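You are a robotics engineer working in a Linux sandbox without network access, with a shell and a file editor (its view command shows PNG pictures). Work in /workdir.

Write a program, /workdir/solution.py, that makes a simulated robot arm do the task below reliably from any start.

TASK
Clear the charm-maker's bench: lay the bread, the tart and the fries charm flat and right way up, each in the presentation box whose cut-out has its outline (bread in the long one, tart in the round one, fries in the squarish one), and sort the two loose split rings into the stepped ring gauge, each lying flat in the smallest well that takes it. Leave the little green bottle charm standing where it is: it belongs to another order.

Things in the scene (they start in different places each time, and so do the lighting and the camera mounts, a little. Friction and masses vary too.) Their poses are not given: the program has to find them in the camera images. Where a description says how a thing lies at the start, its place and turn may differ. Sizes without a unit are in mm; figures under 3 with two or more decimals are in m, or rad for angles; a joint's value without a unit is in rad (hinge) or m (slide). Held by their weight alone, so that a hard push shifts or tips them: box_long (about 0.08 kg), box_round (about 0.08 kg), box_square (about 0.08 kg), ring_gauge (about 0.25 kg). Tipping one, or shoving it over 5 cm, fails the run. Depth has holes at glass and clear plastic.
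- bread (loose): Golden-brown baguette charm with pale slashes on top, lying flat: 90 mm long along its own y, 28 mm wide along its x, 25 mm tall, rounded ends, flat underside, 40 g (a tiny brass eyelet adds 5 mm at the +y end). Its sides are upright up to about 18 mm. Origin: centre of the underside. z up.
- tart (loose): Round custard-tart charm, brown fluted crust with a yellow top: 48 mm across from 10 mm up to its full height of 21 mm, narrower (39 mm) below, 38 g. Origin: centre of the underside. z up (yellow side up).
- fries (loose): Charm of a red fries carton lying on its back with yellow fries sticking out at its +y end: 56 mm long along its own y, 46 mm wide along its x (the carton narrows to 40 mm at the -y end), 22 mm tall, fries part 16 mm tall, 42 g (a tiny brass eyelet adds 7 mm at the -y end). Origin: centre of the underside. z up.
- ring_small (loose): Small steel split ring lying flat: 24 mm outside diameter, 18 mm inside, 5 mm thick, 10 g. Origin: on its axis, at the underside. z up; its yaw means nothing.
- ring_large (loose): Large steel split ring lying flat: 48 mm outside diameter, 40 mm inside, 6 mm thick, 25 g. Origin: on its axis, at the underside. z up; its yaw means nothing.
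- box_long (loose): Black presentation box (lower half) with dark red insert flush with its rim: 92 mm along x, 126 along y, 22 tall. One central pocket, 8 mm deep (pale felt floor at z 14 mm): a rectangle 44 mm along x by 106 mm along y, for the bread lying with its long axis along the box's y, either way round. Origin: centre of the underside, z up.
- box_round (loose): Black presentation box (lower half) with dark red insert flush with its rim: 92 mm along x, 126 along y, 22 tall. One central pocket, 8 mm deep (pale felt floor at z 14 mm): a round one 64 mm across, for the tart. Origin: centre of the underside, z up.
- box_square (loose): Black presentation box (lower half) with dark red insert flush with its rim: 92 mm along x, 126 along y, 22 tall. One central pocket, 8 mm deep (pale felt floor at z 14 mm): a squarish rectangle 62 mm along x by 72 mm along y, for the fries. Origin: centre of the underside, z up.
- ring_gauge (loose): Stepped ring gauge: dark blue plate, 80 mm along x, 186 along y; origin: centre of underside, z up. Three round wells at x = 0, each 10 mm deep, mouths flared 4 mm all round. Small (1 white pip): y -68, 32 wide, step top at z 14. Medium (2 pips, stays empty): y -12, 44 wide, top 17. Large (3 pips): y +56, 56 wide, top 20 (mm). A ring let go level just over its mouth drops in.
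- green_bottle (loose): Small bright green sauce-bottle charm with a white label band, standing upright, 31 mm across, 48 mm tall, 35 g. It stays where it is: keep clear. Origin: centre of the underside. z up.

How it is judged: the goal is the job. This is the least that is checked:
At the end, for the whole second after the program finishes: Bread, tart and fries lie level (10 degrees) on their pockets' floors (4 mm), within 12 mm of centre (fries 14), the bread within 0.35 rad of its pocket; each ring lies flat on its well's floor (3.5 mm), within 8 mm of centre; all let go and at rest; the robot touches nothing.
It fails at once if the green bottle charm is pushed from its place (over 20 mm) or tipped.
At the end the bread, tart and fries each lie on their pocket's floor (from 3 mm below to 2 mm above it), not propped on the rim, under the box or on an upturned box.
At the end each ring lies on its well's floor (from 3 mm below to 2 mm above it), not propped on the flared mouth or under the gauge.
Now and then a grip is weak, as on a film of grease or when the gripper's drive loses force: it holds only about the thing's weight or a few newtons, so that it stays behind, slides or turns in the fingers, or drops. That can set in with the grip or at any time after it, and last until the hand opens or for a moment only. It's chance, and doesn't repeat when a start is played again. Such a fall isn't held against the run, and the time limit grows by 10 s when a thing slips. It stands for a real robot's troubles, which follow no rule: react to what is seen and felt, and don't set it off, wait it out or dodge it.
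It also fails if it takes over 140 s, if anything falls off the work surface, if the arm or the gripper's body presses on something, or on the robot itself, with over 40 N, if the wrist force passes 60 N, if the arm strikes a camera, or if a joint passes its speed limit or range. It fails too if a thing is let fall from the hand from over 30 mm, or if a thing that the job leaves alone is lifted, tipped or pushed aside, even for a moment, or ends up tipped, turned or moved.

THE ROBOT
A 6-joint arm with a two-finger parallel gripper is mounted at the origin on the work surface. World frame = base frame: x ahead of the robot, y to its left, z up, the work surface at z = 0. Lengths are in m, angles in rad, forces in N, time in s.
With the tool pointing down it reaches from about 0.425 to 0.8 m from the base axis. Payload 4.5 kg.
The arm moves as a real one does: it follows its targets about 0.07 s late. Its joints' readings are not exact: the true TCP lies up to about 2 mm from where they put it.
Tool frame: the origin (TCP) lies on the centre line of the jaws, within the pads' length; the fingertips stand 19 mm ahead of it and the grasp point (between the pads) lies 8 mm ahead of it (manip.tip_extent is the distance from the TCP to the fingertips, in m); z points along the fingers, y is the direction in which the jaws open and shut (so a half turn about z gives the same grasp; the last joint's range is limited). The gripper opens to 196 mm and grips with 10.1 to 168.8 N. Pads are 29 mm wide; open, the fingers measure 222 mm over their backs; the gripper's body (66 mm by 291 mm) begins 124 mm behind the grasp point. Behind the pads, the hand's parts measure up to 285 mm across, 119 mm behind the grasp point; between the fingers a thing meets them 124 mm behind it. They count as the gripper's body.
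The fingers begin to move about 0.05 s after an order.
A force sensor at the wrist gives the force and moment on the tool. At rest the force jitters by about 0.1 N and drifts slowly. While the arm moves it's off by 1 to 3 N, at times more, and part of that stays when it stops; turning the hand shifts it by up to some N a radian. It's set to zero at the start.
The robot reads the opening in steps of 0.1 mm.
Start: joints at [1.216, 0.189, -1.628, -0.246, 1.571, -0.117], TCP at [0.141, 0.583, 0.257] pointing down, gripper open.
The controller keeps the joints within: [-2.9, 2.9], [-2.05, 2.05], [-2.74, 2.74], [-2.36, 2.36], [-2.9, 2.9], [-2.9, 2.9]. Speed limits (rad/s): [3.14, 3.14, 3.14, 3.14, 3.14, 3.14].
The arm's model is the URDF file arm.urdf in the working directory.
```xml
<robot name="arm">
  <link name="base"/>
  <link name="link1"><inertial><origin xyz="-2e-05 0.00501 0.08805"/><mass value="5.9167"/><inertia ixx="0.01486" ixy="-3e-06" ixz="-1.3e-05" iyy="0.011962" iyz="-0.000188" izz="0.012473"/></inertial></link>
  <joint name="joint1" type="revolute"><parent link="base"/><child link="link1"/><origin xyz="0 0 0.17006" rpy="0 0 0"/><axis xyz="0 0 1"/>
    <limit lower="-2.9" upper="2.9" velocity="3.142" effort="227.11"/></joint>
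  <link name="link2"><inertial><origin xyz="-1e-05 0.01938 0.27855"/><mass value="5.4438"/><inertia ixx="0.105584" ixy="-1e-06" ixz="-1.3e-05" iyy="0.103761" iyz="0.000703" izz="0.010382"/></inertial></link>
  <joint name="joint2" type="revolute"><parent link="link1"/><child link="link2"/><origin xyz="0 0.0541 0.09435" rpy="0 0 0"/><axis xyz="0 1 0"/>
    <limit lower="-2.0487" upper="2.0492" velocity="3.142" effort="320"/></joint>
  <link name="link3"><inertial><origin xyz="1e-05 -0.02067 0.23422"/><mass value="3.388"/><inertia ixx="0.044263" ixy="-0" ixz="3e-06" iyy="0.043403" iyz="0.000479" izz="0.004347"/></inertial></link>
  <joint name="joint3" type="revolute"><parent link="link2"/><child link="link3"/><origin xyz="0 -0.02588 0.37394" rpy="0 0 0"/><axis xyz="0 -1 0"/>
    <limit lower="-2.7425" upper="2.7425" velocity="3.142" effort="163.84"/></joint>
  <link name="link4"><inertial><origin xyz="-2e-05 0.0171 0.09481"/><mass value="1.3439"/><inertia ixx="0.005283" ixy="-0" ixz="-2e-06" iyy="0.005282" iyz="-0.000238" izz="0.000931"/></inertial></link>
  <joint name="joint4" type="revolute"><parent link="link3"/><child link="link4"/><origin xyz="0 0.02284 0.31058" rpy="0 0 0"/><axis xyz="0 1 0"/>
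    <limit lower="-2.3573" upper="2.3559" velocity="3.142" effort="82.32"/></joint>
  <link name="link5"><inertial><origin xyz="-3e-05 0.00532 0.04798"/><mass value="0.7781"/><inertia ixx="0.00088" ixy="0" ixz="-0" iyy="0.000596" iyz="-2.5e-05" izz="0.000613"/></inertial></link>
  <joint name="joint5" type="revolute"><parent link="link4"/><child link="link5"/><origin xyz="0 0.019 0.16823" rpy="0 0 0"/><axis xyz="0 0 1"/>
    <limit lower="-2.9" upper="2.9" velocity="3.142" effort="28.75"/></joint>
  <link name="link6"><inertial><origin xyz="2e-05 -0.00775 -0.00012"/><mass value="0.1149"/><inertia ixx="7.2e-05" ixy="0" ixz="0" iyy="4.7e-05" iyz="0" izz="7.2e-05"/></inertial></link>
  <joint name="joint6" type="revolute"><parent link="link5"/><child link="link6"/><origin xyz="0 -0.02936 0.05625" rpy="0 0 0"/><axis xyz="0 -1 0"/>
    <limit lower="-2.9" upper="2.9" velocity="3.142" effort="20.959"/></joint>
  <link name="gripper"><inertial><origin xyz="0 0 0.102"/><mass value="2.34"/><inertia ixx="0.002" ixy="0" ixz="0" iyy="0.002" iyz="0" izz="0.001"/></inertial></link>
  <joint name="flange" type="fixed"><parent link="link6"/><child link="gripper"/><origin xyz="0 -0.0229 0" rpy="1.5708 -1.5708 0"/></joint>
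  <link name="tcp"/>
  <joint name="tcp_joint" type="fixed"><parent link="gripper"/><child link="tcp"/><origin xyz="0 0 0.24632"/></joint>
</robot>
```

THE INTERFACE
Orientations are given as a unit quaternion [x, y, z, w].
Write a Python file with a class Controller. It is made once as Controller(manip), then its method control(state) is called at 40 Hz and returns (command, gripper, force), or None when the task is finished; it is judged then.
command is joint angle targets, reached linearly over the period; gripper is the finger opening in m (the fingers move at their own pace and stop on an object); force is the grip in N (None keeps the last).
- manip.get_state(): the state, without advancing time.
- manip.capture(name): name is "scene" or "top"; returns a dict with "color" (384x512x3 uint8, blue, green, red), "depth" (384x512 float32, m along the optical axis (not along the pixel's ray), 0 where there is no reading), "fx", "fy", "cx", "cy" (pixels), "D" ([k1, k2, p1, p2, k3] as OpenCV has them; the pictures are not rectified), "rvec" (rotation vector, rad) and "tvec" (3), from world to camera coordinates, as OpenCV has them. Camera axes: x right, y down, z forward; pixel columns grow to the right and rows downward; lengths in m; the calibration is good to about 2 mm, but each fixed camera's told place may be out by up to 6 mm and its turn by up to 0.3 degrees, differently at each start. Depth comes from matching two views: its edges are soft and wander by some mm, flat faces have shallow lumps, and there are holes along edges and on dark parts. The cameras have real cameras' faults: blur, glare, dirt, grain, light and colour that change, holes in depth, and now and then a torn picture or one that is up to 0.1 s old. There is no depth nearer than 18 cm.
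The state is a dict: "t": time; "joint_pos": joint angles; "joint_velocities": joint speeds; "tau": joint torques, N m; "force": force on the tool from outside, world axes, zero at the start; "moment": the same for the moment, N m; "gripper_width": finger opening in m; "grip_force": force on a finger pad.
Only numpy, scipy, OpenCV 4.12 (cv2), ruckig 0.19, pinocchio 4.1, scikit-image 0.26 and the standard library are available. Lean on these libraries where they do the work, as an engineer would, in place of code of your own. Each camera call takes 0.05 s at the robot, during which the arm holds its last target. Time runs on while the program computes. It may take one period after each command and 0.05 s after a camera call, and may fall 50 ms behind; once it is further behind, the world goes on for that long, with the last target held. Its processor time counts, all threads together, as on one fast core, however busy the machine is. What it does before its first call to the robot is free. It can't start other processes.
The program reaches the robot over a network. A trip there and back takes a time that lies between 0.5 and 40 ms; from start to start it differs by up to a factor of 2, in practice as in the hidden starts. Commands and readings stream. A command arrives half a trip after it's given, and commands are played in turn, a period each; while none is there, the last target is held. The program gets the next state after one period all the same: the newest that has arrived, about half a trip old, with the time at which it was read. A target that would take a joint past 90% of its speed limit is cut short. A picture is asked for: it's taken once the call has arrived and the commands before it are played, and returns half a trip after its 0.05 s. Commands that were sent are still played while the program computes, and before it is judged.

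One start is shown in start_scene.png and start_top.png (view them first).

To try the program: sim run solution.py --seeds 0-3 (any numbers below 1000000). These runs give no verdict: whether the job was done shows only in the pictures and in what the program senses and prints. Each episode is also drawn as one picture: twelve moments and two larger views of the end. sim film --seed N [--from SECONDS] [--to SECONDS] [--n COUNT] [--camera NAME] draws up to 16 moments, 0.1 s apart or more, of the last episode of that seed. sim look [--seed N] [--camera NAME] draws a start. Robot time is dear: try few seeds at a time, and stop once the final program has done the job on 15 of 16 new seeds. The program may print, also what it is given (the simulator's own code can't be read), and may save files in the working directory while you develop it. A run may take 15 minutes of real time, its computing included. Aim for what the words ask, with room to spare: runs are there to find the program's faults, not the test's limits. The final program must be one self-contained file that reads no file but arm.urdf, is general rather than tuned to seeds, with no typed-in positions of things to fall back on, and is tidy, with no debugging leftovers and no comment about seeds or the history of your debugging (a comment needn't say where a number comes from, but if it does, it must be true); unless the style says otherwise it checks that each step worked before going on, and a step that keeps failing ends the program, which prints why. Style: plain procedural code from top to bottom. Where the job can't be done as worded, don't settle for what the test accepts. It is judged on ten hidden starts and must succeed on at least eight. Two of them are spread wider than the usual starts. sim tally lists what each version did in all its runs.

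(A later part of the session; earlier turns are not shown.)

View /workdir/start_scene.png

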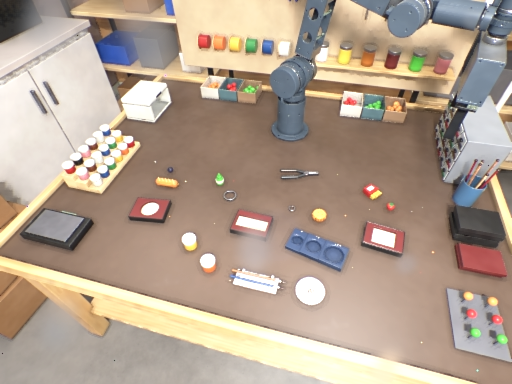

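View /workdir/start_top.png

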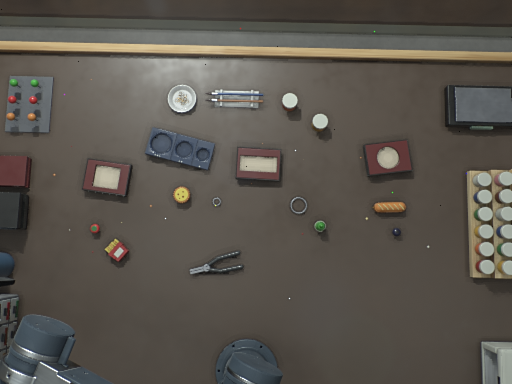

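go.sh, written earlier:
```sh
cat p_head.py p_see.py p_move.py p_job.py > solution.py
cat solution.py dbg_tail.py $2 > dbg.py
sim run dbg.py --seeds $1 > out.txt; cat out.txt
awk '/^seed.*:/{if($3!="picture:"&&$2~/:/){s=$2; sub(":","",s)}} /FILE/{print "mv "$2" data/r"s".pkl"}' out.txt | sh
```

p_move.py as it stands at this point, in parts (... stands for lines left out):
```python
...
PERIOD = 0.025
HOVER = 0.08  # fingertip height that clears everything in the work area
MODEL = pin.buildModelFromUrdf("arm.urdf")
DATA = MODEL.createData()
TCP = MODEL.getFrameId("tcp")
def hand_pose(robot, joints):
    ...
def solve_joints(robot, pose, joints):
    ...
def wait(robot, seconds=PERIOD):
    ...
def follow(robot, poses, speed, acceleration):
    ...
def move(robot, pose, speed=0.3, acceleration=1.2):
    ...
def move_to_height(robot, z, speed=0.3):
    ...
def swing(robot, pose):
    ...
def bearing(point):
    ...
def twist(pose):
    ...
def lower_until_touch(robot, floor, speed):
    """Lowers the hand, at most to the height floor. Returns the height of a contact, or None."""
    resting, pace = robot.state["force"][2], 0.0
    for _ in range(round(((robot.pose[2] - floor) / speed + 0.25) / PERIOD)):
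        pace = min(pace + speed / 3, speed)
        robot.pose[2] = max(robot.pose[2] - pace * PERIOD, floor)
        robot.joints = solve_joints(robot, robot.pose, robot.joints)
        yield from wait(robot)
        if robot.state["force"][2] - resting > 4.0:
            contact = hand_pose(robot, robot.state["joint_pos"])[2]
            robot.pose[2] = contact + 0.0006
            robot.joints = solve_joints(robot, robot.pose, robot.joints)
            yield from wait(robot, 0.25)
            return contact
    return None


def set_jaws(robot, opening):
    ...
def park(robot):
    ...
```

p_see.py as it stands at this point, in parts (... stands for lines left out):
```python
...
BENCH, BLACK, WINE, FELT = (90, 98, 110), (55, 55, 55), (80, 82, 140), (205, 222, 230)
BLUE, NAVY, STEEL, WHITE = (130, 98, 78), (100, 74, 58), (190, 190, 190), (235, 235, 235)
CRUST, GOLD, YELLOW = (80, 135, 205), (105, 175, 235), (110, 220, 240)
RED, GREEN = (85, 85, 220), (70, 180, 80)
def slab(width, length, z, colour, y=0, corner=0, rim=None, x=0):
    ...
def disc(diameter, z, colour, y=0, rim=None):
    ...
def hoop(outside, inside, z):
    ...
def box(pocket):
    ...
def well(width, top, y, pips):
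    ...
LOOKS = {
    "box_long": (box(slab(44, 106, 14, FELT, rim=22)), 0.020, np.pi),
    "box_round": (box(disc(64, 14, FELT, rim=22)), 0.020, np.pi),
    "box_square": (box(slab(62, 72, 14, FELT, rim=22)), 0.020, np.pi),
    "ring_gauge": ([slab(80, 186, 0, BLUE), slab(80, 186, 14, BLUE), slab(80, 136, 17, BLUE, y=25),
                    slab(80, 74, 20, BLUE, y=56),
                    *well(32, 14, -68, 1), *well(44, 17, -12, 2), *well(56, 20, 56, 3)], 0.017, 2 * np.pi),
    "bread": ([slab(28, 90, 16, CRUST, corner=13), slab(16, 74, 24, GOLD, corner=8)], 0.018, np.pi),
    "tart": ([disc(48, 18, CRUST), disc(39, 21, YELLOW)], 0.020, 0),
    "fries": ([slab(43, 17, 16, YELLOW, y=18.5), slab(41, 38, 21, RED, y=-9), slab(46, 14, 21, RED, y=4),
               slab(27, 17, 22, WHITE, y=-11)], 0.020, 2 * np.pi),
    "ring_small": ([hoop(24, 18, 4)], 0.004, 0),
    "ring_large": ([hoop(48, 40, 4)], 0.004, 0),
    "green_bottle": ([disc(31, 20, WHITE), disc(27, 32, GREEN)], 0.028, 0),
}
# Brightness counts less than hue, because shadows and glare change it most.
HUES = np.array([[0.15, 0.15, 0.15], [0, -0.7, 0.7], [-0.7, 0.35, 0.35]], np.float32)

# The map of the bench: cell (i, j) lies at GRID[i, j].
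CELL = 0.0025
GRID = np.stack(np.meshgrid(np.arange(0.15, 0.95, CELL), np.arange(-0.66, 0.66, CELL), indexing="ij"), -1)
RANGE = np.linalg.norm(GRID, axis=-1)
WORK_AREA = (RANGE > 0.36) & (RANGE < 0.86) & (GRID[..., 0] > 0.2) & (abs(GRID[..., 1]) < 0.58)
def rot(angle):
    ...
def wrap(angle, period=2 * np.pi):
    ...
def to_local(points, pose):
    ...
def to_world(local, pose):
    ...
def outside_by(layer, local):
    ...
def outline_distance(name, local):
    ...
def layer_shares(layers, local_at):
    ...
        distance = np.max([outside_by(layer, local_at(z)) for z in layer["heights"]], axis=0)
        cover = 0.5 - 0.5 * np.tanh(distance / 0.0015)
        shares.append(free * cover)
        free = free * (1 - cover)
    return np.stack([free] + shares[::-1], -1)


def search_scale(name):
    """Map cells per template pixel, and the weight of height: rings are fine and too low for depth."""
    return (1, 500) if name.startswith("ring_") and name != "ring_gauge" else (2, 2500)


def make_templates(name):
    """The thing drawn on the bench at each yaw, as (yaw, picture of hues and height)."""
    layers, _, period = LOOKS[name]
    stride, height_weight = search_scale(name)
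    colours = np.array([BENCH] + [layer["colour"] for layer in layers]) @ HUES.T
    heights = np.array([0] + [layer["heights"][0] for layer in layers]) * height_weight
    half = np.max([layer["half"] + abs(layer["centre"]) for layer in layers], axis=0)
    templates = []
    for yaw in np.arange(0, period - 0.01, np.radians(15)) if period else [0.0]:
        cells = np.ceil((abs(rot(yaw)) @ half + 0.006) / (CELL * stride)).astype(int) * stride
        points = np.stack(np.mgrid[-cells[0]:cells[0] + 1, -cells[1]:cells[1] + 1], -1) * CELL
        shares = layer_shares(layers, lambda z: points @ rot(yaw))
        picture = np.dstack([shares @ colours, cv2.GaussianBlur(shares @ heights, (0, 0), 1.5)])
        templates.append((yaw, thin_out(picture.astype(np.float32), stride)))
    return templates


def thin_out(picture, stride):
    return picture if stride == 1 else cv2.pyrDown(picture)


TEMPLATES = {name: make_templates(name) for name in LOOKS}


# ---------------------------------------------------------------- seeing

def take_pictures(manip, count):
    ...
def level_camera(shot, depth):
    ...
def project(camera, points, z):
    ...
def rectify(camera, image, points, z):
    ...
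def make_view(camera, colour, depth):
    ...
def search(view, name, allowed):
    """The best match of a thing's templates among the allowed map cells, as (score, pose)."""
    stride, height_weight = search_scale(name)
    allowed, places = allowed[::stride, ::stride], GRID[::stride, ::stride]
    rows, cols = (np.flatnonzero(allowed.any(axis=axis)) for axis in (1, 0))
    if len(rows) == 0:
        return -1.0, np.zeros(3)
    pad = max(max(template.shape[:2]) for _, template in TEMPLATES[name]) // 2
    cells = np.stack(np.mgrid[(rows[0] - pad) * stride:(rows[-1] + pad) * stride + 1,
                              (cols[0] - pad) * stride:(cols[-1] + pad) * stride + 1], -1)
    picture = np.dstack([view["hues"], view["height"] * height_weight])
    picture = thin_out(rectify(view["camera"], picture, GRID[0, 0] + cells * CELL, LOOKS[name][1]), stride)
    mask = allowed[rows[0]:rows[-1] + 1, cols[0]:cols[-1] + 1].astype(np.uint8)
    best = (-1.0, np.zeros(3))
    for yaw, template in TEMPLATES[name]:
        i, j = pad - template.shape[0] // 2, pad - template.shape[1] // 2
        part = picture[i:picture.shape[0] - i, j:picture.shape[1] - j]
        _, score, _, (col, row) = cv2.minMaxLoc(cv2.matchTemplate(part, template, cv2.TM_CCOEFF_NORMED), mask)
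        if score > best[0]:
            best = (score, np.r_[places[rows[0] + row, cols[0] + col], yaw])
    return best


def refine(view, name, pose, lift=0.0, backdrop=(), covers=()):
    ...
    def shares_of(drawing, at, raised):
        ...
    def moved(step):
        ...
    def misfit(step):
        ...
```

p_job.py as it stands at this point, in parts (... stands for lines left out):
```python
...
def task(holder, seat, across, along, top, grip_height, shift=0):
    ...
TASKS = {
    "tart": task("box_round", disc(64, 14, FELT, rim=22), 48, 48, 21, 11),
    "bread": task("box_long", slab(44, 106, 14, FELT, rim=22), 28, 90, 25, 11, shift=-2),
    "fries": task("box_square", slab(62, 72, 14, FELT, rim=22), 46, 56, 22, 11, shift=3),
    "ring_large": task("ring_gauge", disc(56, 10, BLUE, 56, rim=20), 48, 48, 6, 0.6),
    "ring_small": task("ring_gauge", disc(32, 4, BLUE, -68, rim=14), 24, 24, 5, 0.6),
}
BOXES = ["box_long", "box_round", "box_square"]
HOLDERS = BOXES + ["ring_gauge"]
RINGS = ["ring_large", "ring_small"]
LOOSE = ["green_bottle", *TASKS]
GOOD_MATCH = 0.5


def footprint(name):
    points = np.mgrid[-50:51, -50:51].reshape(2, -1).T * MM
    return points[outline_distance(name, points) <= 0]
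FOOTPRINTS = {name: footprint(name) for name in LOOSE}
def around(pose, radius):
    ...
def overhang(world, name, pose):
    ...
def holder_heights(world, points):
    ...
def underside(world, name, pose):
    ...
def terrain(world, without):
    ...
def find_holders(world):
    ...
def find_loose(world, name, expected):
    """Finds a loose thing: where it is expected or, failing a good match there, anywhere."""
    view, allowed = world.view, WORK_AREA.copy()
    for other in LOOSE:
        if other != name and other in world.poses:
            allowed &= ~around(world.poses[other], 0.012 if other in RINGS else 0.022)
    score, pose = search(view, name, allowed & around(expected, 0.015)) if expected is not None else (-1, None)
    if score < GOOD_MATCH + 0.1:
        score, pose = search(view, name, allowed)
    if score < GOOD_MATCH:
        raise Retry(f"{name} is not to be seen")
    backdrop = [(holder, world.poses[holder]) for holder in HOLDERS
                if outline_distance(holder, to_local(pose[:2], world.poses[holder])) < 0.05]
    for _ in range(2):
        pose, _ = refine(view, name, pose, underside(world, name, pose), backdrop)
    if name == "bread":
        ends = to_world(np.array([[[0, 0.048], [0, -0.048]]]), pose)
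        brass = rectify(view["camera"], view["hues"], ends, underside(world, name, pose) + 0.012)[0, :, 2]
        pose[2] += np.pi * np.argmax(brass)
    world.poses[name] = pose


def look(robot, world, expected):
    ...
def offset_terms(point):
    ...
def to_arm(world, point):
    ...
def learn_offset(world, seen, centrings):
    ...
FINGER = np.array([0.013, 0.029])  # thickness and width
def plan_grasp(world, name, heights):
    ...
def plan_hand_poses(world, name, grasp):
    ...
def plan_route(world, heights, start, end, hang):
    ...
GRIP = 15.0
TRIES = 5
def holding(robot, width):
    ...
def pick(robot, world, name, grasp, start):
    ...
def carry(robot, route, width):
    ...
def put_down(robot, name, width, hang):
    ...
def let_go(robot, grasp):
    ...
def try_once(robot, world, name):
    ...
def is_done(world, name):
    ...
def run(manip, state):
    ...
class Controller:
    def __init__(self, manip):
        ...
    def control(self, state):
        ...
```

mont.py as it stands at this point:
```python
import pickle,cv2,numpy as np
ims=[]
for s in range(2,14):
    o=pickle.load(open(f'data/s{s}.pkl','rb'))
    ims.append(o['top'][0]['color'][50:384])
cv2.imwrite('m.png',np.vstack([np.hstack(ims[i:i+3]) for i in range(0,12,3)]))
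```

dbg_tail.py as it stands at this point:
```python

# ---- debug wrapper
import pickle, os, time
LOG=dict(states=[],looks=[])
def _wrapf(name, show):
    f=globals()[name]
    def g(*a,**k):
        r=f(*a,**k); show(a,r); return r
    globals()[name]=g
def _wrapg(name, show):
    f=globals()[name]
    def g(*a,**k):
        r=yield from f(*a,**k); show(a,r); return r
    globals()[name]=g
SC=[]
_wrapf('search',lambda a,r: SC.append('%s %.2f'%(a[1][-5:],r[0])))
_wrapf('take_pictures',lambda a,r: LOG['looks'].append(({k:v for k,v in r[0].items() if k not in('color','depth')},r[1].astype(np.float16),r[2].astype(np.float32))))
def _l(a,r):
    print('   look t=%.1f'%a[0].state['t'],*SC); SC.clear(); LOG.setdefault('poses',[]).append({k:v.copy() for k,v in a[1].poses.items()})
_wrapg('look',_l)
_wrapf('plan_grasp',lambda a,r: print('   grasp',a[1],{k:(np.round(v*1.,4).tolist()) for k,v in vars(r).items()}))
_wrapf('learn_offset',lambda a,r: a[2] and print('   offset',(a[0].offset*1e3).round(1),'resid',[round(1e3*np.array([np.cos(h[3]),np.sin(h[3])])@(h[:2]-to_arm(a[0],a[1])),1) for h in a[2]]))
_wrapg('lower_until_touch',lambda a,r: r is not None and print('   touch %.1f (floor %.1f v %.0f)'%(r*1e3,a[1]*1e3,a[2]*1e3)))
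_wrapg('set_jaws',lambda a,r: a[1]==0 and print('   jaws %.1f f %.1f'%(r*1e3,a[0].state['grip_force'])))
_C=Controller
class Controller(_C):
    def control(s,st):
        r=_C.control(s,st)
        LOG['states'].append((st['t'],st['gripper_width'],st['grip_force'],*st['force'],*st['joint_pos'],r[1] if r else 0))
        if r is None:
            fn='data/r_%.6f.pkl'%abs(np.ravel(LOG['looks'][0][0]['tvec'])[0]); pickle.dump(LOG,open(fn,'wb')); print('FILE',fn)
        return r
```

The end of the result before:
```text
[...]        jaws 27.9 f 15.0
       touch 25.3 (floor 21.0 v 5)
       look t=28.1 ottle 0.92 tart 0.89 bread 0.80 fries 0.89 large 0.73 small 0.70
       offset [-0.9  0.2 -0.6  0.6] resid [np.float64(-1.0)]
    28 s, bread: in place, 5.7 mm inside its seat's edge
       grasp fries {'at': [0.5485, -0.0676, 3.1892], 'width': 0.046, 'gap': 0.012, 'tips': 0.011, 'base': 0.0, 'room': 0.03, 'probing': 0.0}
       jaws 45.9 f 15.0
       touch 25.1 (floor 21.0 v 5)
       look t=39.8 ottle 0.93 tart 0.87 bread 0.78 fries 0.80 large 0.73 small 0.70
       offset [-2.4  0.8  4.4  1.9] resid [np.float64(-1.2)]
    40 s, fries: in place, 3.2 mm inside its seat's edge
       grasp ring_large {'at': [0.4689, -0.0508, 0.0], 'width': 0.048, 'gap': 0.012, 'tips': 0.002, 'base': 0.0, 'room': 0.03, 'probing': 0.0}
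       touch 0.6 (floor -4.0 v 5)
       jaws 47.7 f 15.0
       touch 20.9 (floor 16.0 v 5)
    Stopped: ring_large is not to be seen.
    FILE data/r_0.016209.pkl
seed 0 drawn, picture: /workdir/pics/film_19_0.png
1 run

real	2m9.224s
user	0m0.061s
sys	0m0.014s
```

```bash
cd /workdir; cat > lk.py <<'E'
import pickle,sys,numpy as np,cv2
o=pickle.load(open(f'data/r{sys.argv[1]}.pkl','rb'))
ims=[cv2.resize(np.clip(o['looks'][int(i)][1][90:280,60:450],0,255).astype(np.uint8),None,fx=4,fy=4,interpolation=cv2.INTER_CUBIC) for i in sys.argv[2:]]
cv2.imwrite('m.png',np.vstack(ims))
E
python3 lk.py 0 -1
```

View /workdir/m.png

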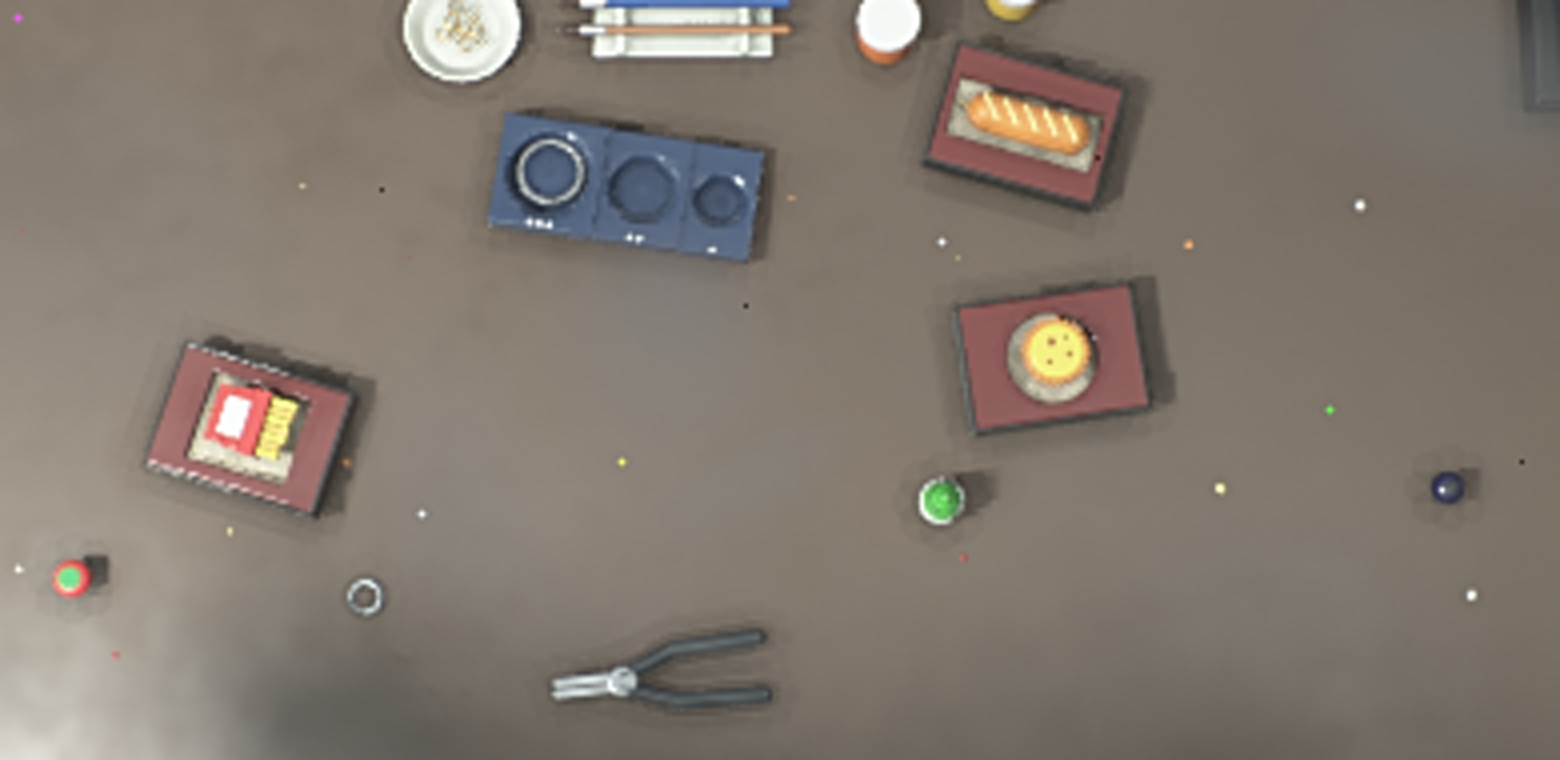

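```bash
cd /workdir; cat > t2.py <<'E'
import pickle,sys,time
exec(''.join(open(f'p_{n}.py').read() for n in('head','see','move','job')))
def views(s):
    o=pickle.load(open(f'data/r{s}.pkl','rb'))
    cam=level_camera(o['looks'][0][0],o['looks'][0][2])
    return o,[(make_view(cam,c.astype(np.float32),d),c.astype(np.float32)) for _,c,d in o['looks']]
def draw(v,col,w,n):
    p=w.poses[n]; g=np.stack(np.mgrid[-50:50:.25,-60:60:.25],-1)*MM; pts=to_world(g,p); lift=underside(w,n,p)
    z=LOOKS[n][1]+lift; eye=v['camera']['eye']
    im=np.clip(rectify(v['camera'],col,pts,z),0,255).astype(np.uint8)
    for m,l0,c in ((n,lift,(0,255,0)),(TASKS[n].holder,0,(255,255,0))):
      for l in LOOKS[m][0]:
        for h in l['heights']:
            q=eye[:2]+(pts-eye[:2])*(h+l0-eye[2])/(z-eye[2])
            im[abs(outside_by(l,to_local(q,w.poses[m])))<.00013]=c
    return im
if __name__=='__main__':
    o,V=views(0); w=SimpleNamespace(poses=o['poses'][-1]); w.view,col=V[-1]
    for n in HOLDERS: print(n,[((P[n]-o['poses'][0][n])*1e3).round(1).tolist() for P in o['poses']])
    w.poses['ring_large']=np.r_[to_world(np.array([0,.056]),w.poses['ring_gauge']),0]
    print(search(w.view,'ring_large',around(w.poses['ring_large'],.015)))
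    cv2.imwrite('m.png',np.hstack([draw(w.view,col,w,n) for n in list(TASKS)[:4]]))
E
python3 t2.py
```

View /workdir/m.png

```text
box_long [[0.0, 0.0, 0.0], [-0.0, 0.0, -0.2], [0.0, 0.0, -0.8], [0.0, 0.0, -0.9]]
box_round [[0.0, 0.0, 0.0], [-0.0, -0.0, 0.1], [-0.0, -0.0, 0.0], [-0.0, -0.0, 0.0]]
box_square [[0.0, 0.0, 0.0], [-0.0, -0.0, -0.0], [0.0, -0.0, -0.0], [0.0, 0.4, 0.1]]
ring_gauge [[0.0, 0.0, 0.0], [0.0, -0.0, -0.1], [0.0, -0.0, -0.0], [0.0, -0.0, -0.3]]
(0.399469256401062, array([0.6625, 0.145 , 0.    ]))
```

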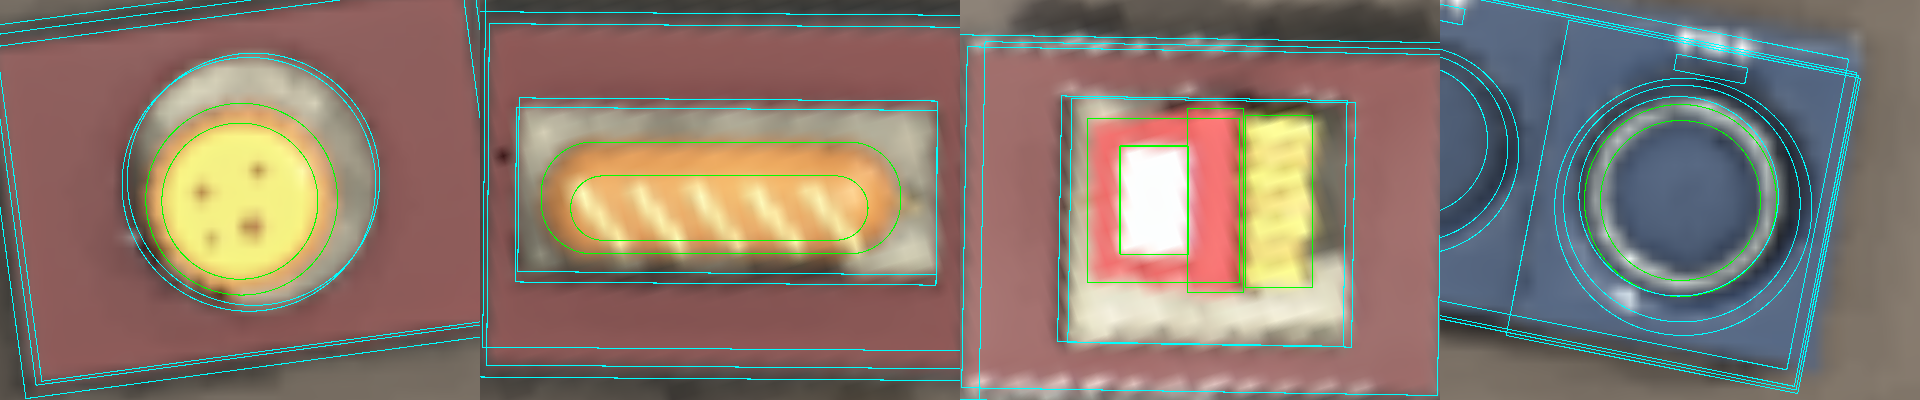

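```bash
cd /workdir; cat > t3.py <<'E'
from t2 import *
o,V=views(0); w=SimpleNamespace(poses=o['poses'][-1])
w.poses['ring_large']=np.r_[to_world(np.array([0,.056]),w.poses['ring_gauge']),0]
for v,c in V: print(refine(v,'ring_gauge',w.poses['ring_gauge']))
cv2.imwrite('m.png',np.hstack([draw(v,c,w,'ring_large') for v,c in (V[0],V[3],V[4],V[-1])]))
S=np.array(o['states']); rb=SimpleNamespace(tip_extent=.019)
for r in S[(S[:,0]>45.5)&(S[:,0]<51)][::3]: print('%.2f w%.1f g%.1f'%(r[0],r[1]*1e3,r[2]),r[3:6].round(1),(hand_pose(rb,r[6:12])*1e3).round(1))
E
python3 t3.py
```

View /workdir/m.png

```text
(array([0.65082698, 0.08680528, 6.08645887]), np.float64(0.18475394179782054))
(array([0.6508311 , 0.08680451, 6.08636427]), np.float64(0.18562901273788834))
(array([0.65083182, 0.08680571, 6.08643283]), np.float64(0.18570524104761044))
(array([0.65082808, 0.08680341, 6.08617286]), np.float64(0.18466636162224145))
(array([0.6480509 , 0.08857346, 6.13132289]), np.float64(0.30713322952242056))
(array([0.64805152, 0.08856694, 6.13136358]), np.float64(0.30740423662366434))
(array([0.64805185, 0.08856647, 6.13135205]), np.float64(0.30726379835970885))
(array([0.64805297, 0.08856939, 6.13131823]), np.float64(0.30734307616274265))
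45.52 w47.7 g15.0 [-2.4 -1.7 -0.6] [475.  -42.2  33.1  -8. ]
45.59 w47.7 g15.0 [-1.9 -1.9 -1.1] [483.3 -33.4  33.  -15.7]
45.67 w47.7 g15.0 [-2.1 -1.5 -1.7] [494.3 -21.   33.1 -26.5]
45.74 w47.7 g15.0 [ 0.3 -0.5 -1.6] [505.7  -4.2  33.2 -40.1]
45.82 w47.7 g15.0 [ 1.9 -1.1 -0.6] [513.9  16.4  33.3 -54.9]
45.89 w47.7 g15.0 [-0.5 -2.2 -2.1] [518.4  38.4  33.2 -69.6]
45.97 w47.7 g15.0 [-2.5 -0.9 -0.9] [523.5  60.4  33.  -84.3]
46.04 w47.7 g15.0 [-0.7  0.2 -1.9] [532.8  80.7  32.9 -99.2]
46.12 w47.7 g15.0 [-2.4 -0.6  0.2] [ 546.3   98.5   33.  -113.8]
46.19 w47.7 g15.0 [-1.   0.6 -1.3] [ 562.1  114.3   33.1 -128.1]
46.27 w47.7 g15.0 [ 0.9  0.8 -0.6] [ 578.6  126.9   33.1 -141.6]
46.34 w47.7 g15.0 [-1.4  2.1 -3.8] [ 595.5  135.3   33.1 -154.2]
46.42 w47.7 g15.0 [ 1.6  4.3 -2.3] [ 612.7  139.8   33.1 -166.2]
46.49 w47.7 g15.0 [ 1.8  4.  -2.2] [ 628.5  141.9   33.1 -176.6]
46.57 w47.7 g15.0 [1.7 1.4 0.1] [ 641.2  143.2   33.1 -184.3]
46.64 w47.7 g15.0 [ 1.5  0.6 -0.3] [ 650.3  143.9   33.1 -190. ]
46.72 w47.7 g15.0 [-0.1  0.8 -0.6] [ 655.9  144.3   33.  -193.6]
46.79 w47.7 g15.0 [ 0.6  0.5 -0. ] [ 658.3  144.2   32.9 -195.3]
46.87 w47.7 g15.0 [ 0.2  0.6 -0.5] [ 658.8  144.    32.8 -196. ]
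46.94 w47.7 g15.0 [-0.1  0.4 -0.4] [ 658.8  143.8   32.7 -196.3]
47.02 w47.7 g15.0 [-0.3  0.3 -0. ] [ 658.8  143.7   32.7 -196.6]
47.09 w47.7 g15.0 [-0.7  0.8  0.5] [ 658.7  143.5   32.  -196.8]
47.17 w47.7 g15.0 [-0.   0.3  0.3] [ 659.2  143.5   30.9 -196.9]
47.24 w47.7 g15.0 [-0.   0.3 -0.8] [ 659.3  143.4   29.4 -197. ]
47.32 w47.7 g15.0 [ 0.1  0.4 -0.1] [ 659.1  143.4   27.7 -197. ]
47.39 w47.7 g15.0 [-0.2  0.4 -0. ] [ 659.   143.4   26.1 -197.1]
47.47 w47.7 g15.0 [-0.6  0.1 -0.6] [ 659.   143.3   24.6 -197.1]
47.54 w47.7 g15.0 [-0.1  0.1 -1.6] [ 658.9  143.3   23.2 -197.1]
47.62 w47.7 g15.0 [-0.3  0.  -0.8] [ 658.8  143.3   22.8 -197.1]
47.69 w47.7 g15.0 [-0.1  0.1 -0.4] [ 658.9  143.3   22.9 -197.1]
47.77 w47.7 g15.0 [-0.3  0.2 -0.6] [ 658.9  143.3   22.9 -197.1]
47.84 w47.7 g15.0 [-0.   0.4 -0.3] [ 659.1  143.3   22.9 -197.1]
47.92 w47.7 g15.0 [ 0.4  0.3 -0.5] [ 659.   143.3   22.5 -197.1]
47.99 w47.7 g15.0 [ 0.4  0.4 -0.4] [ 659.   143.3   22.1 -197.1]
48.07 w47.7 g15.0 [ 0.2  0.2 -0.6] [ 659.   143.2   21.7 -197.1]
48.14 w47.7 g15.0 [-0.3  0.1 -0.6] [ 659.   143.2   21.3 -197.1]
48.22 w47.7 g15.7 [-0.2 -0.   0.3] [ 659.   143.2   20.9 -197.1]
48.29 w47.7 g16.6 [-1.6  0.   4.1] [ 659.2  143.3   20.9 -197.1]
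48.37 w47.7 g17.3 [-0.4  0.4  3.8] [ 659.3  143.3   20.9 -197.1]
48.44 w47.5 g17.8 [1.1 0.3 4. ] [ 659.1  143.3   20.8 -197.1]
48.52 w47.5 g17.8 [1.1 0.1 4.1] [ 659.   143.2   20.8 -197.1]
48.59 w47.5 g17.4 [ 1.  -0.2  3.4] [ 658.8  143.2   20.8 -197.1]
48.67 w54.5 g1.3 [ 1.  -0.2  2.5] [ 658.7  143.1   20.9 -197.1]
48.74 w58.6 g0.9 [ 0.7 -0.2  1.7] [ 658.7  143.    20.9 -197.2]
48.82 w59.5 g0.5 [ 0.6 -0.2  0.9] [ 658.6  143.    20.9 -197.2]
48.89 w59.6 g0.2 [0.4 0.2 0.4] [ 658.6  143.    20.9 -197.2]
48.97 w59.6 g0.0 [ 0.3  0.  -0.6] [ 658.4  143.    21.  -197.2]
49.04 w59.7 g0.0 [ 0.6 -0.7 -1.6] [ 657.9  142.9   22.5 -197.2]
49.12 w59.7 g0.0 [ 0.2  0.1 -2.5] [ 657.6  142.9   29.1 -197.2]
49.19 w59.7 g0.0 [-1.4  1.2 -1.5] [ 657.9  143.    41.8 -197.2]
49.27 w59.7 g0.0 [-1.2  1.7 -0.3] [ 658.6  143.    57.  -197.2]
49.34 w59.7 g0.0 [-0.4  1.6  3.8] [ 659.3  143.1   70.6 -197.2]
49.42 w59.7 g0.0 [-0.1 -0.3  3.2] [ 659.8  143.2   78.7 -197.2]
49.49 w59.7 g0.0 [-0.4 -0.   1. ] [ 659.4  143.1   80.6 -197.2]
49.57 w59.7 g0.0 [-0.3 -0.6 -0.3] [ 659.   143.1   80.3 -197.1]
49.64 w59.7 g0.0 [ 1.3 -2.4 -0.6] [ 657.7  145.2   80.4 -193.8]
49.72 w59.7 g0.0 [ 2.8 -4.9  1.3] [ 652.7  154.2   81.7 -179.2]
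49.79 w59.7 g0.0 [ 2.  -3.1 -0.9] [ 642.7  171.8   84.7 -149.9]
49.87 w59.7 g0.0 [ 2.5 -2.7 -1.9] [ 627.1  197.7   89.4 -105.7]
49.94 w59.7 g0.0 [ 2.2  1.5 -1.4] [604.4 230.8  95.9 -46.2]
50.02 w59.7 g0.0 [ 5.4  1.3 -0.5] [574.4 268.6 103.6  26.4]
50.09 w59.7 g0.0 [ 4.5  4.9 -2.5] [539.1 306.4 112.1 105.8]
50.17 w59.7 g0.0 [ 0.2  5.2 -0.5] [500.3 341.1 120.8 187.4]
50.24 w59.7 g0.0 [0.9 2.4 1.3] [458.7 372.1 129.7 270.6]
50.32 w59.7 g0.0 [-0.8  1.7 -0.6] [414.4 399.1 138.7 355.5]
50.39 w59.7 g0.0 [ 0.5  0.3 -1.2] [368.  421.7 147.9 442.5]
50.47 w59.7 g0.0 [-4.   3.2 -3.1] [319.6 439.9 157.3 531.6]
50.54 w59.7 g0.0 [-6.9  1.7 -2.2] [269.7 453.1 167.  622.8]
50.62 w59.7 g0.0 [-9.5  4.4  0.9] [220.8 461.  176.6 712.8]
50.69 w59.7 g0.0 [-6.9  4.1  0.1] [178.  463.8 185.1 792.8]
50.77 w59.7 g0.0 [-5.6  1.5  0.8] [144.7 463.3 191.9 856.4]
50.84 w59.7 g0.0 [-9.9  0.9  2.1] [121.4 461.4 196.7 901.8]
50.92 w59.7 g0.0 [-8.7 -0.6  0.6] [108.1 459.8 199.5 928.2]
50.99 w59.7 g0.0 [-4.5 -0.8  0. ] [103.4 459.1 200.3 937.7]
```

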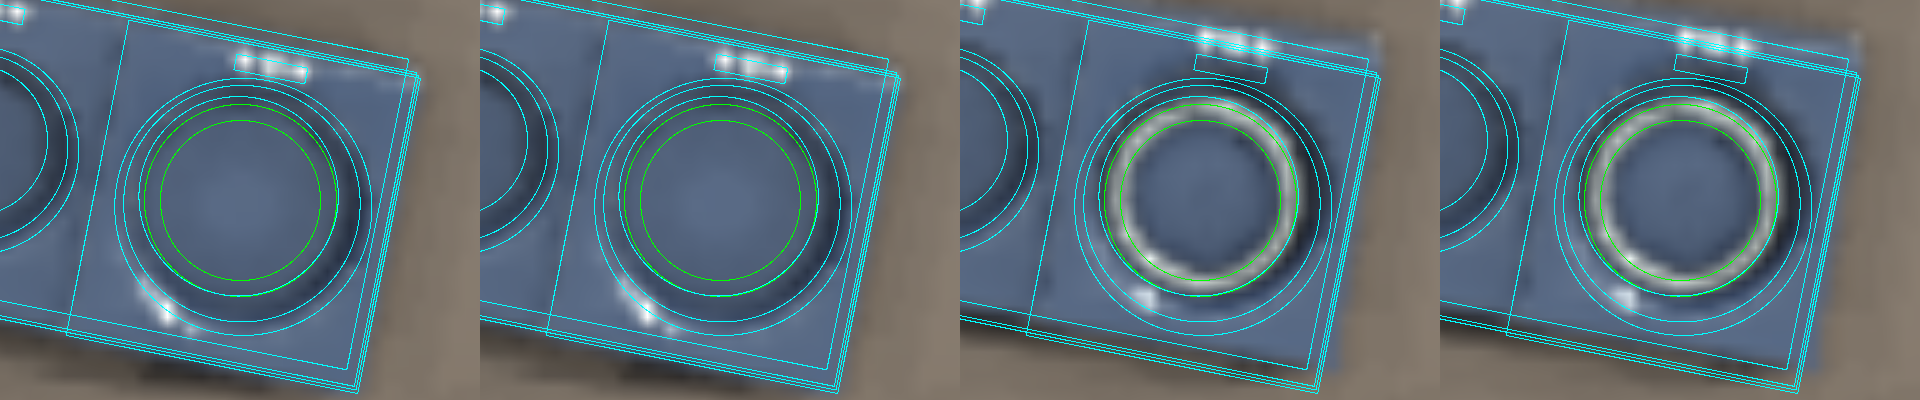

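```bash
cd /workdir; python3 - <<'E'
s=open('p_move.py').read()
s=s.replace('''            robot.pose[2] = contact + 0.0006
            robot.joints = solve_joints(robot, robot.pose, robot.joints)
            yield from wait(robot, 0.25)
            return contact
    return None
''','''            yield from ease_off(robot, contact)
            return contact
    return None


def ease_off(robot, contact):
    """Raises the hand until it has really left a contact; friction in the joints swallows small steps."""
    for rise in np.arange(0.0008, 0.004, 0.00006):
        robot.pose[2] = contact + rise
        robot.joints = solve_joints(robot, robot.pose, robot.joints)
        yield from wait(robot)
        if hand_pose(robot, robot.state["joint_pos"])[2] > contact + 0.0003:
            break
    yield from wait(robot, 0.1)
''')
s=s.replace("Returns the height of a contact, or None.",'Returns the height of a contact, or None.')
open('p_move.py','w').write(s)
s=open('p_see.py').read()
a=s.index('def search_scale'); b=s.index('def make_templates')
s=s[:a]+'''def search_stride(name):
    return 1 if name in RINGS else 2


def search_picture(name, hues, height):
    """What the search compares: hues and height, or for a thin, low ring only the fine detail."""
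    if name in RINGS:
        return (hues - cv2.GaussianBlur(hues, (0, 0), 1.5)).astype(np.float32)
    return cv2.pyrDown(np.dstack([hues, 2500 * height]).astype(np.float32))


'''+s[b:]
s=s.replace('''    stride, height_weight = search_scale(name)
''','''    stride = search_stride(name)
''').replace(' for layer in layers]) * height_weight',' for layer in layers])')
s=s.replace('''        picture = np.dstack([shares @ colours, cv2.GaussianBlur(shares @ heights, (0, 0), 1.5)])
        templates.append((yaw, thin_out(picture.astype(np.float32), stride)))''','''        soft_height = cv2.GaussianBlur(shares @ heights, (0, 0), 1.5)
        templates.append((yaw, search_picture(name, shares @ colours, soft_height)))''')
s=s.replace('''def thin_out(picture, stride):
    return picture if stride == 1 else cv2.pyrDown(picture)


''','')
s=s.replace('''    picture = np.dstack([view["hues"], view["height"] * height_weight])
    picture = thin_out(rectify(view["camera"], picture, GRID[0, 0] + cells * CELL, LOOKS[name][1]), stride)
''','''    both = rectify(view["camera"], np.dstack([view["hues"], view["height"]]), GRID[0, 0] + cells * CELL,
                   LOOKS[name][1])
    picture = search_picture(name, both[..., :3], both[..., 3])
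''')
s=s.replace('''# Brightness counts''','''BOXES = ["box_long", "box_round", "box_square"]
HOLDERS = BOXES + ["ring_gauge"]
RINGS = ["ring_large", "ring_small"]

# Brightness counts''')
open('p_see.py','w').write(s)
s=open('p_job.py').read()
s=s.replace('''BOXES = ["box_long", "box_round", "box_square"]
HOLDERS = BOXES + ["ring_gauge"]
RINGS = ["ring_large", "ring_small"]
''','')
open('p_job.py','w').write(s)
E
cat > t3.py <<'E'
from t2 import *
class M:
    def __init__(s,l): s.l=l; s.i=0
    def capture(s,n): s.i+=1; return s.l[(s.i-1)%len(s.l)]
VV=[]
for s in range(16):
    o=pickle.load(open(f'data/s{s}.pkl','rb'))
    shot,col,dep=take_pictures(M(o['top']),6); VV.append(make_view(level_camera(shot,dep),col,dep))
VV.append(views(0)[1][-1][0])
for v in VV:
    l=''
    for n in RINGS:
        al=WORK_AREA.copy()
        for k in range(3):
            sc,p=search(v,n,al); al&=~around(p,.03); l+=' %.2f (%4d %4d)'%(sc,*(p[:2]*1e3))
        l+=' | '
    print(l)
E
python3 t3.py
```

```text
 0.76 ( 470  -50) 0.47 ( 775 -100) 0.38 ( 807 -197) |  0.65 ( 360  272) 0.33 ( 780  117) 0.30 ( 665    2) | 
 0.77 ( 472   34) 0.48 ( 602  314) 0.40 ( 750  -97) |  0.81 ( 372 -202) 0.37 ( 772  122) 0.28 ( 580  444) | 
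 0.75 ( 440  362) 0.31 ( 762 -152) 0.31 ( 762 -235) |  0.70 ( 452  174) 0.29 ( 755  122) 0.29 ( 392 -317) | 
 0.77 ( 435  137) 0.36 ( 790 -162) 0.32 ( 475 -332) |  0.65 ( 367 -265) 0.33 ( 777  119) 0.27 ( 782  219) | 
 0.81 ( 457  -97) 0.36 ( 795 -122) 0.32 ( 675 -232) |  0.78 ( 395  202) 0.41 ( 770  114) 0.28 ( 662 -107) | 
 0.73 ( 547  -87) 0.50 ( 757 -180) 0.47 ( 782 -242) |  0.76 ( 430 -225) 0.35 ( 777  119) 0.29 ( 280  387) | 
 0.79 ( 377  237) 0.34 ( 785 -160) 0.32 ( 755 -232) |  0.76 ( 500  142) 0.38 ( 770  119) 0.26 ( 360  514) | 
 0.67 ( 470 -405) 0.39 ( 472  344) 0.38 ( 767 -162) |  0.88 ( 412 -120) 0.34 ( 202  462) 0.30 ( 442  352) | 
 0.84 ( 352 -385) 0.39 ( 595 -325) 0.36 ( 777 -152) |  0.82 ( 330  269) 0.34 ( 777  112) 0.29 ( 340 -382) | 
 0.73 ( 525  -60) 0.41 ( 755  -97) 0.40 ( 802 -155) |  0.69 ( 462 -145) 0.33 ( 780  122) 0.25 ( 807 -165) | 
 0.77 ( 397  164) 0.48 ( 782 -152) 0.46 ( 760 -250) |  0.74 ( 327 -327) 0.30 ( 505  354) 0.30 ( 592  232) | 
 0.77 ( 517 -172) 0.51 ( 795 -102) 0.49 ( 780 -170) |  0.83 ( 452  352) 0.32 ( 772  119) 0.29 ( 530  419) | 
 0.79 ( 490  352) 0.48 ( 742 -107) 0.43 ( 720 -235) |  0.73 ( 435  -60) 0.31 ( 775  119) 0.29 ( 625 -212) | 
 0.82 ( 397 -302) 0.33 ( 792 -137) 0.30 ( 615  299) |  0.74 ( 517 -242) 0.32 ( 752  122) 0.28 ( 632  342) | 
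 0.80 ( 415   82) 0.44 ( 622  159) 0.36 ( 622  284) |  0.75 ( 502 -227) 0.29 ( 772  127) 0.27 ( 595  287) | 
 0.86 ( 417  174) 0.42 ( 592  364) 0.35 ( 787 -150) |  0.69 ( 422 -115) 0.31 ( 780  119) 0.29 ( 782  202) | 
 0.66 ( 662  144) 0.45 ( 775 -100) 0.39 ( 807 -197) |  0.62 ( 360  269) 0.33 ( 780  117) 0.32 ( 665    4) |
```

```bash
cd /workdir; python3 - <<'E'
s=open('p_job.py').read()
s=s.replace('''    score, pose = search(view, name, allowed & around(expected''','''    if name in RINGS:
        allowed &= rectify(view["camera"], view["height"], GRID, LOOKS[name][1]) < 0.032
    score, pose = search(view, name, allowed & around(expected''')
open('p_job.py','w').write(s)
E
sed -i "s/\[round(1e3\*np.array/[round(1e3*float(np.array/; s/to_arm(a\[0\],a\[1\])),1)/to_arm(a[0],a[1]))),1)/" dbg_tail.py
time sh go.sh 0-3
```

```text
seed 0: ran (67.27 s, 3.33 s of it while the program computed)
  peaks (forces smoothed over 0.04 s; joint_speed as a share of its limit): {'wrist_N': 14.51, 'joint_speed': 0.64}
  printed:
       look t=2.5 gauge 0.92 _long 0.94 round 0.92 quare 0.94 ottle 0.93 tart 0.97 bread 0.95 fries 0.89 large 0.74 small 0.64
       grasp tart {'at': [0.3982, -0.4205, 0.0], 'width': 0.048, 'gap': 0.012, 'tips': 0.011, 'base': 0.0, 'room': 0.03, 'probing': 0.0}
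       jaws 47.5 f 15.0
       touch 24.9 (floor 21.0 v 5)
       jaws 47.4 f 15.0
       look t=16.3 ottle 0.91 tart 0.88 bread 0.94 fries 0.90 large 0.73 small 0.64
       offset [-1.9  0.4 -0.2 -0. ] resid [0.1, -0.0]
    16 s, tart: in place, 5.9 mm inside its seat's edge
       grasp bread {'at': [0.4779, 0.1191, 1.5639], 'width': 0.028, 'gap': 0.012, 'tips': 0.011, 'base': 0.0, 'room': 0.03, 'probing': 0.0}
       jaws 27.9 f 15.0
       touch 25.3 (floor 21.0 v 5)
       look t=28.6 ottle 0.93 tart 0.89 bread 0.79 fries 0.90 large 0.73 small 0.64
       offset [-0.8  0.2 -0.7  0.7] resid [-1.1]
    29 s, bread: in place, 5.6 mm inside its seat's edge
       grasp fries {'at': [0.5485, -0.0676, 3.1893], 'width': 0.046, 'gap': 0.012, 'tips': 0.011, 'base': 0.0, 'room': 0.03, 'probing': 0.0}
       jaws 45.9 f 15.0
       touch 25.1 (floor 21.0 v 5)
       look t=40.5 ottle 0.93 tart 0.87 bread 0.77 fries 0.79 large 0.73 small 0.64
       offset [-2.3  0.8  4.3  2. ] resid [-1.2]
    41 s, fries: in place, 3.2 mm inside its seat's edge
       grasp ring_large {'at': [0.4689, -0.0508, 0.0], 'width': 0.048, 'gap': 0.012, 'tips': 0.002, 'base': 0.0, 'room': 0.03, 'probing': 0.0}
       touch 0.6 (floor -4.0 v 5)
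       jaws 47.4 f 15.0
       touch 20.9 (floor 16.0 v 5)
       look t=52.7 ottle 0.94 tart 0.87 bread 0.77 fries 0.79 large 0.65 small 0.62
    53 s, ring_large: in place, 2.0 mm inside its seat's edge
       grasp ring_small {'at': [0.3587, 0.271, 1.309], 'width': 0.024, 'gap': 0.012, 'tips': 0.002, 'base': 0.0, 'room': 0.03, 'probing': 0.0}
       touch 0.6 (floor -4.0 v 5)
       jaws 22.3 f 15.0
       touch 14.8 (floor 10.0 v 5)
       look t=66.0 ottle 0.93 tart 0.87 bread 0.77 fries 0.79 large 0.65 small 0.51 small 0.51
    66 s, ring_small: in place, 2.8 mm inside its seat's edge
    All five things are in place.
    FILE data/r_0.016209.pkl
seed 1: ran (69.68 s, 2.9 s of it while the program computed)
  peaks (forces smoothed over 0.04 s; joint_speed as a share of its limit): {'wrist_N': 12.17, 'joint_speed': 0.64}
  printed:
       look t=2.5 gauge 0.87 _long 0.94 round 0.95 quare 0.92 ottle 0.90 tart 0.95 bread 0.94 fries 0.94 large 0.75 small 0.83
       grasp tart {'at': [0.3922, -0.3712, 0.0], 'width': 0.048, 'gap': 0.012, 'tips': 0.011, 'base': 0.0, 'room': 0.03, 'probing': 0.0}
       jaws 47.5 f 15.0
       touch 25.1 (floor 21.0 v 5)
       jaws 47.4 f 15.0
       look t=17.5 ottle 0.87 tart 0.90 bread 0.95 fries 0.94 large 0.80 small 0.82
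       offset [ 3.9 -2.6 -0.1  0. ] resid [-0.2, 0.1]
    18 s, tart: in place, 3.3 mm inside its seat's edge
       grasp bread {'at': [0.5118, 0.1534, 3.7209], 'width': 0.028, 'gap': 0.012, 'tips': 0.011, 'base': 0.0, 'room': 0.03, 'probing': 0.0}
       jaws 27.9 f 15.0
       touch 25.1 (floor 21.0 v 5)
       look t=29.1 ottle 0.91 tart 0.90 bread 0.86 fries 0.94 large 0.84 small 0.77
       offset [ 4.2 -2.6  0.8 -0.1] resid [-0.3]
    29 s, bread: in place, 3.3 mm inside its seat's edge
       grasp fries {'at': [0.4052, 0.1763, 2.1842], 'width': 0.046, 'gap': 0.012, 'tips': 0.011, 'base': 0.0, 'room': 0.03, 'probing': 0.0}
       jaws 45.9 f 15.0
       touch 25.1 (floor 21.0 v 5)
       look t=41.2 ottle 0.92 tart 0.89 bread 0.86 fries 0.89 large 0.84 small 0.77
       offset [ 4.2 -2.6  0.8 -0.1] resid [-0.1]
    41 s, fries: in place, 6.7 mm inside its seat's edge
       grasp ring_large {'at': [0.4722, 0.0342, 0.0], 'width': 0.048, 'gap': 0.012, 'tips': 0.002, 'base': 0.0, 'room': 0.03, 'probing': 0.0}
       touch 0.5 (floor -4.0 v 5)
       jaws 46.5 f 15.0
       touch 21.0 (floor 16.0 v 5)
       look t=54.4 ottle 0.88 tart 0.89 bread 0.84 fries 0.91 large 0.68 small 0.81
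    54 s, ring_large: in place, 2.3 mm inside its seat's edge
       grasp ring_small {'at': [0.3722, -0.2014, 0.0], 'width': 0.024, 'gap': 0.012, 'tips': 0.002, 'base': 0.0, 'room': 0.03, 'probing': 0.0}
       touch 0.5 (floor -4.0 v 5)
       jaws 22.2 f 15.0
       touch 14.9 (floor 10.0 v 5)
       look t=68.4 ottle 0.89 tart 0.89 bread 0.83 fries 0.90 large 0.69 small 0.56 small 0.56
    68 s, ring_small: in place, 1.2 mm inside its seat's edge
    All five things are in place.
    FILE data/r_0.005724.pkl
seed 2: ran (72.68 s, 4.17 s of it while the program computed)
  peaks (forces smoothed over 0.04 s; joint_speed as a share of its limit): {'wrist_N': 12.13, 'joint_speed': 0.64}
  printed:
       look t=2.5 gauge 0.82 _long 0.94 round 0.94 quare 0.91 ottle 0.89 tart 0.94 bread 0.93 fries 0.92 large 0.77 small 0.69
       grasp tart {'at': [0.4975, 0.2859, 0.0], 'width': 0.048, 'gap': 0.012, 'tips': 0.011, 'base': 0.0, 'room': 0.03, 'probing': 0.0}
       jaws 47.5 f 15.0
       touch 24.8 (floor 21.0 v 5)
       jaws 47.4 f 15.0
       look t=15.6 ottle 0.90 tart 0.93 bread 0.93 fries 0.92 large 0.77 small 0.69
       offset [-0.4 -0.4  0.  -0. ] resid [-0.0, 0.0]
    16 s, tart: in place, 7.8 mm inside its seat's edge
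       grasp bread {'at': [0.5105, -0.0688, 4.9109], 'width': 0.028, 'gap': 0.012, 'tips': 0.011, 'base': 0.0, 'room': 0.0204, 'probing': 0.0}
       jaws 27.9 f 15.0
       touch 25.1 (floor 21.0 v 5)
       look t=27.4 ottle 0.90 tart 0.93 bread 0.83 fries 0.92 large 0.77 small 0.68
       offset [ 0.5 -0.7  1.5  0.4] resid [0.9]
    27 s, bread: in place, 5.7 mm inside its seat's edge
       grasp fries {'at': [0.3971, -0.2217, 5.9765], 'width': 0.046, 'gap': 0.012, 'tips': 0.011, 'base': 0.0, 'room': 0.03, 'probing': 0.0}
       jaws 45.9 f 15.0
       touch 22.9 (floor 21.0 v 5)
       look t=39.9 ottle 0.89 tart 0.93 bread 0.83 fries 0.82 large 0.77 small 0.68
       offset [ 0.4 -0.6  2.2  0.4] resid [-0.3]
    40 s, fries: in place, 7.2 mm inside its seat's edge
       grasp ring_large {'at': [0.4392, 0.3634, 0.0], 'width': 0.048, 'gap': 0.012, 'tips': 0.002, 'base': 0.0, 'room': 0.03, 'probing': 0.0}
       touch 0.8 (floor -4.0 v 5)
       jaws 47.4 f 15.0
       touch 20.8 (floor 16.0 v 5)
       look t=52.7 ottle 0.89 tart 0.92 bread 0.84 fries 0.82 large 0.65 small 0.69
    53 s, ring_large: in place, 2.6 mm inside its seat's edge
       grasp ring_small {'at': [0.4516, 0.1738, 0.0], 'width': 0.024, 'gap': 0.012, 'tips': 0.002, 'base': 0.0, 'room': 0.03, 'probing': 0.0}
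       touch 0.5 (floor -4.0 v 5)
       jaws 22.5 f 15.0
       touch 14.9 (floor 10.0 v 5)
    Stopped: ring_small is not to be seen.
    FILE data/r_0.025725.pkl
seed 3: ran (66.77 s, 2.88 s of it while the program computed)
  peaks (forces smoothed over 0.04 s; joint_speed as a share of its limit): {'wrist_N': 17.61, 'joint_speed': 0.64}
  printed:
       look t=2.3 gauge 0.93 _long 0.91 round 0.93 quare 0.90 ottle 0.87 tart 0.97 bread 0.92 fries 0.94 large 0.77 small 0.65
       grasp tart {'at': [0.4346, 0.044, 0.0], 'width': 0.048, 'gap': 0.012, 'tips': 0.011, 'base': 0.0, 'room': 0.03, 'probing': 0.0}
       jaws 47.5 f 15.0
       touch 25.2 (floor 21.0 v 5)
       jaws 47.4 f 15.0
       look t=15.6 ottle 0.87 tart 0.91 bread 0.91 fries 0.94 large 0.77 small 0.66
       offset [-1.4 -0.4  0.  -0. ] resid [-0.1, 0.0]
    16 s, tart: in place, 6.7 mm inside its seat's edge
       grasp bread {'at': [0.4244, 0.275, 5.9282], 'width': 0.028, 'gap': 0.012, 'tips': 0.011, 'base': 0.0, 'room': 0.03, 'probing': 0.0}
       jaws 27.9 f 15.0
       touch 25.2 (floor 21.0 v 5)
       look t=27.6 ottle 0.87 tart 0.91 bread 0.83 fries 0.94 large 0.77 small 0.66
       offset [-0.9 -0.4  1.2  0.1] resid [0.4]
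    28 s, bread: in place, 5.8 mm inside its seat's edge
       grasp fries {'at': [0.3283, -0.3898, 5.3307], 'width': 0.046, 'gap': 0.012, 'tips': 0.011, 'base': 0.0, 'room': 0.03, 'probing': 0.0}
       jaws 45.9 f 15.0
       touch 25.2 (floor 21.0 v 5)
       look t=40.2 ottle 0.86 tart 0.90 bread 0.82 fries 0.84 large 0.77 small 0.66
       offset [-0.9 -0.4  1.4  0.1] resid [-0.1]
    40 s, fries: in place, 7.8 mm inside its seat's edge
       grasp ring_large {'at': [0.4343, 0.1371, 0.0], 'width': 0.048, 'gap': 0.012, 'tips': 0.002, 'base': 0.0, 'room': 0.03, 'probing': 0.0}
       touch 0.4 (floor -4.0 v 5)
       jaws 46.3 f 15.0
       touch 20.7 (floor 16.0 v 5)
       look t=52.8 ottle 0.87 tart 0.91 bread 0.82 fries 0.85 large 0.61 small 0.65
    53 s, ring_large: in place, 1.7 mm inside its seat's edge
       grasp ring_small {'at': [0.3686, -0.2638, 1.8326], 'width': 0.024, 'gap': 0.012, 'tips': 0.002, 'base': 0.0, 'room': 0.0276, 'probing': 0.0}
       touch 0.5 (floor -4.0 v 5)
       jaws 22.2 f 15.0
       touch 14.8 (floor 10.0 v 5)
       look t=65.5 ottle 0.87 tart 0.91 bread 0.82 fries 0.85 large 0.59 large 0.59 small 0.58 small 0.58
    65 s, ring_small: in place, 2.7 mm inside its seat's edge
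    All five things are in place.
    FILE data/r_0.005596.pkl
seed 0 drawn, picture: /workdir/pics/film_23_0.png
seed 1 drawn, picture: /workdir/pics/film_23_1.png
seed 2 drawn, picture: /workdir/pics/film_23_2.png
seed 3 drawn, picture: /workdir/pics/film_23_3.png
4 run

real	2m40.827s
user	0m0.065s
sys	0m0.018s
```

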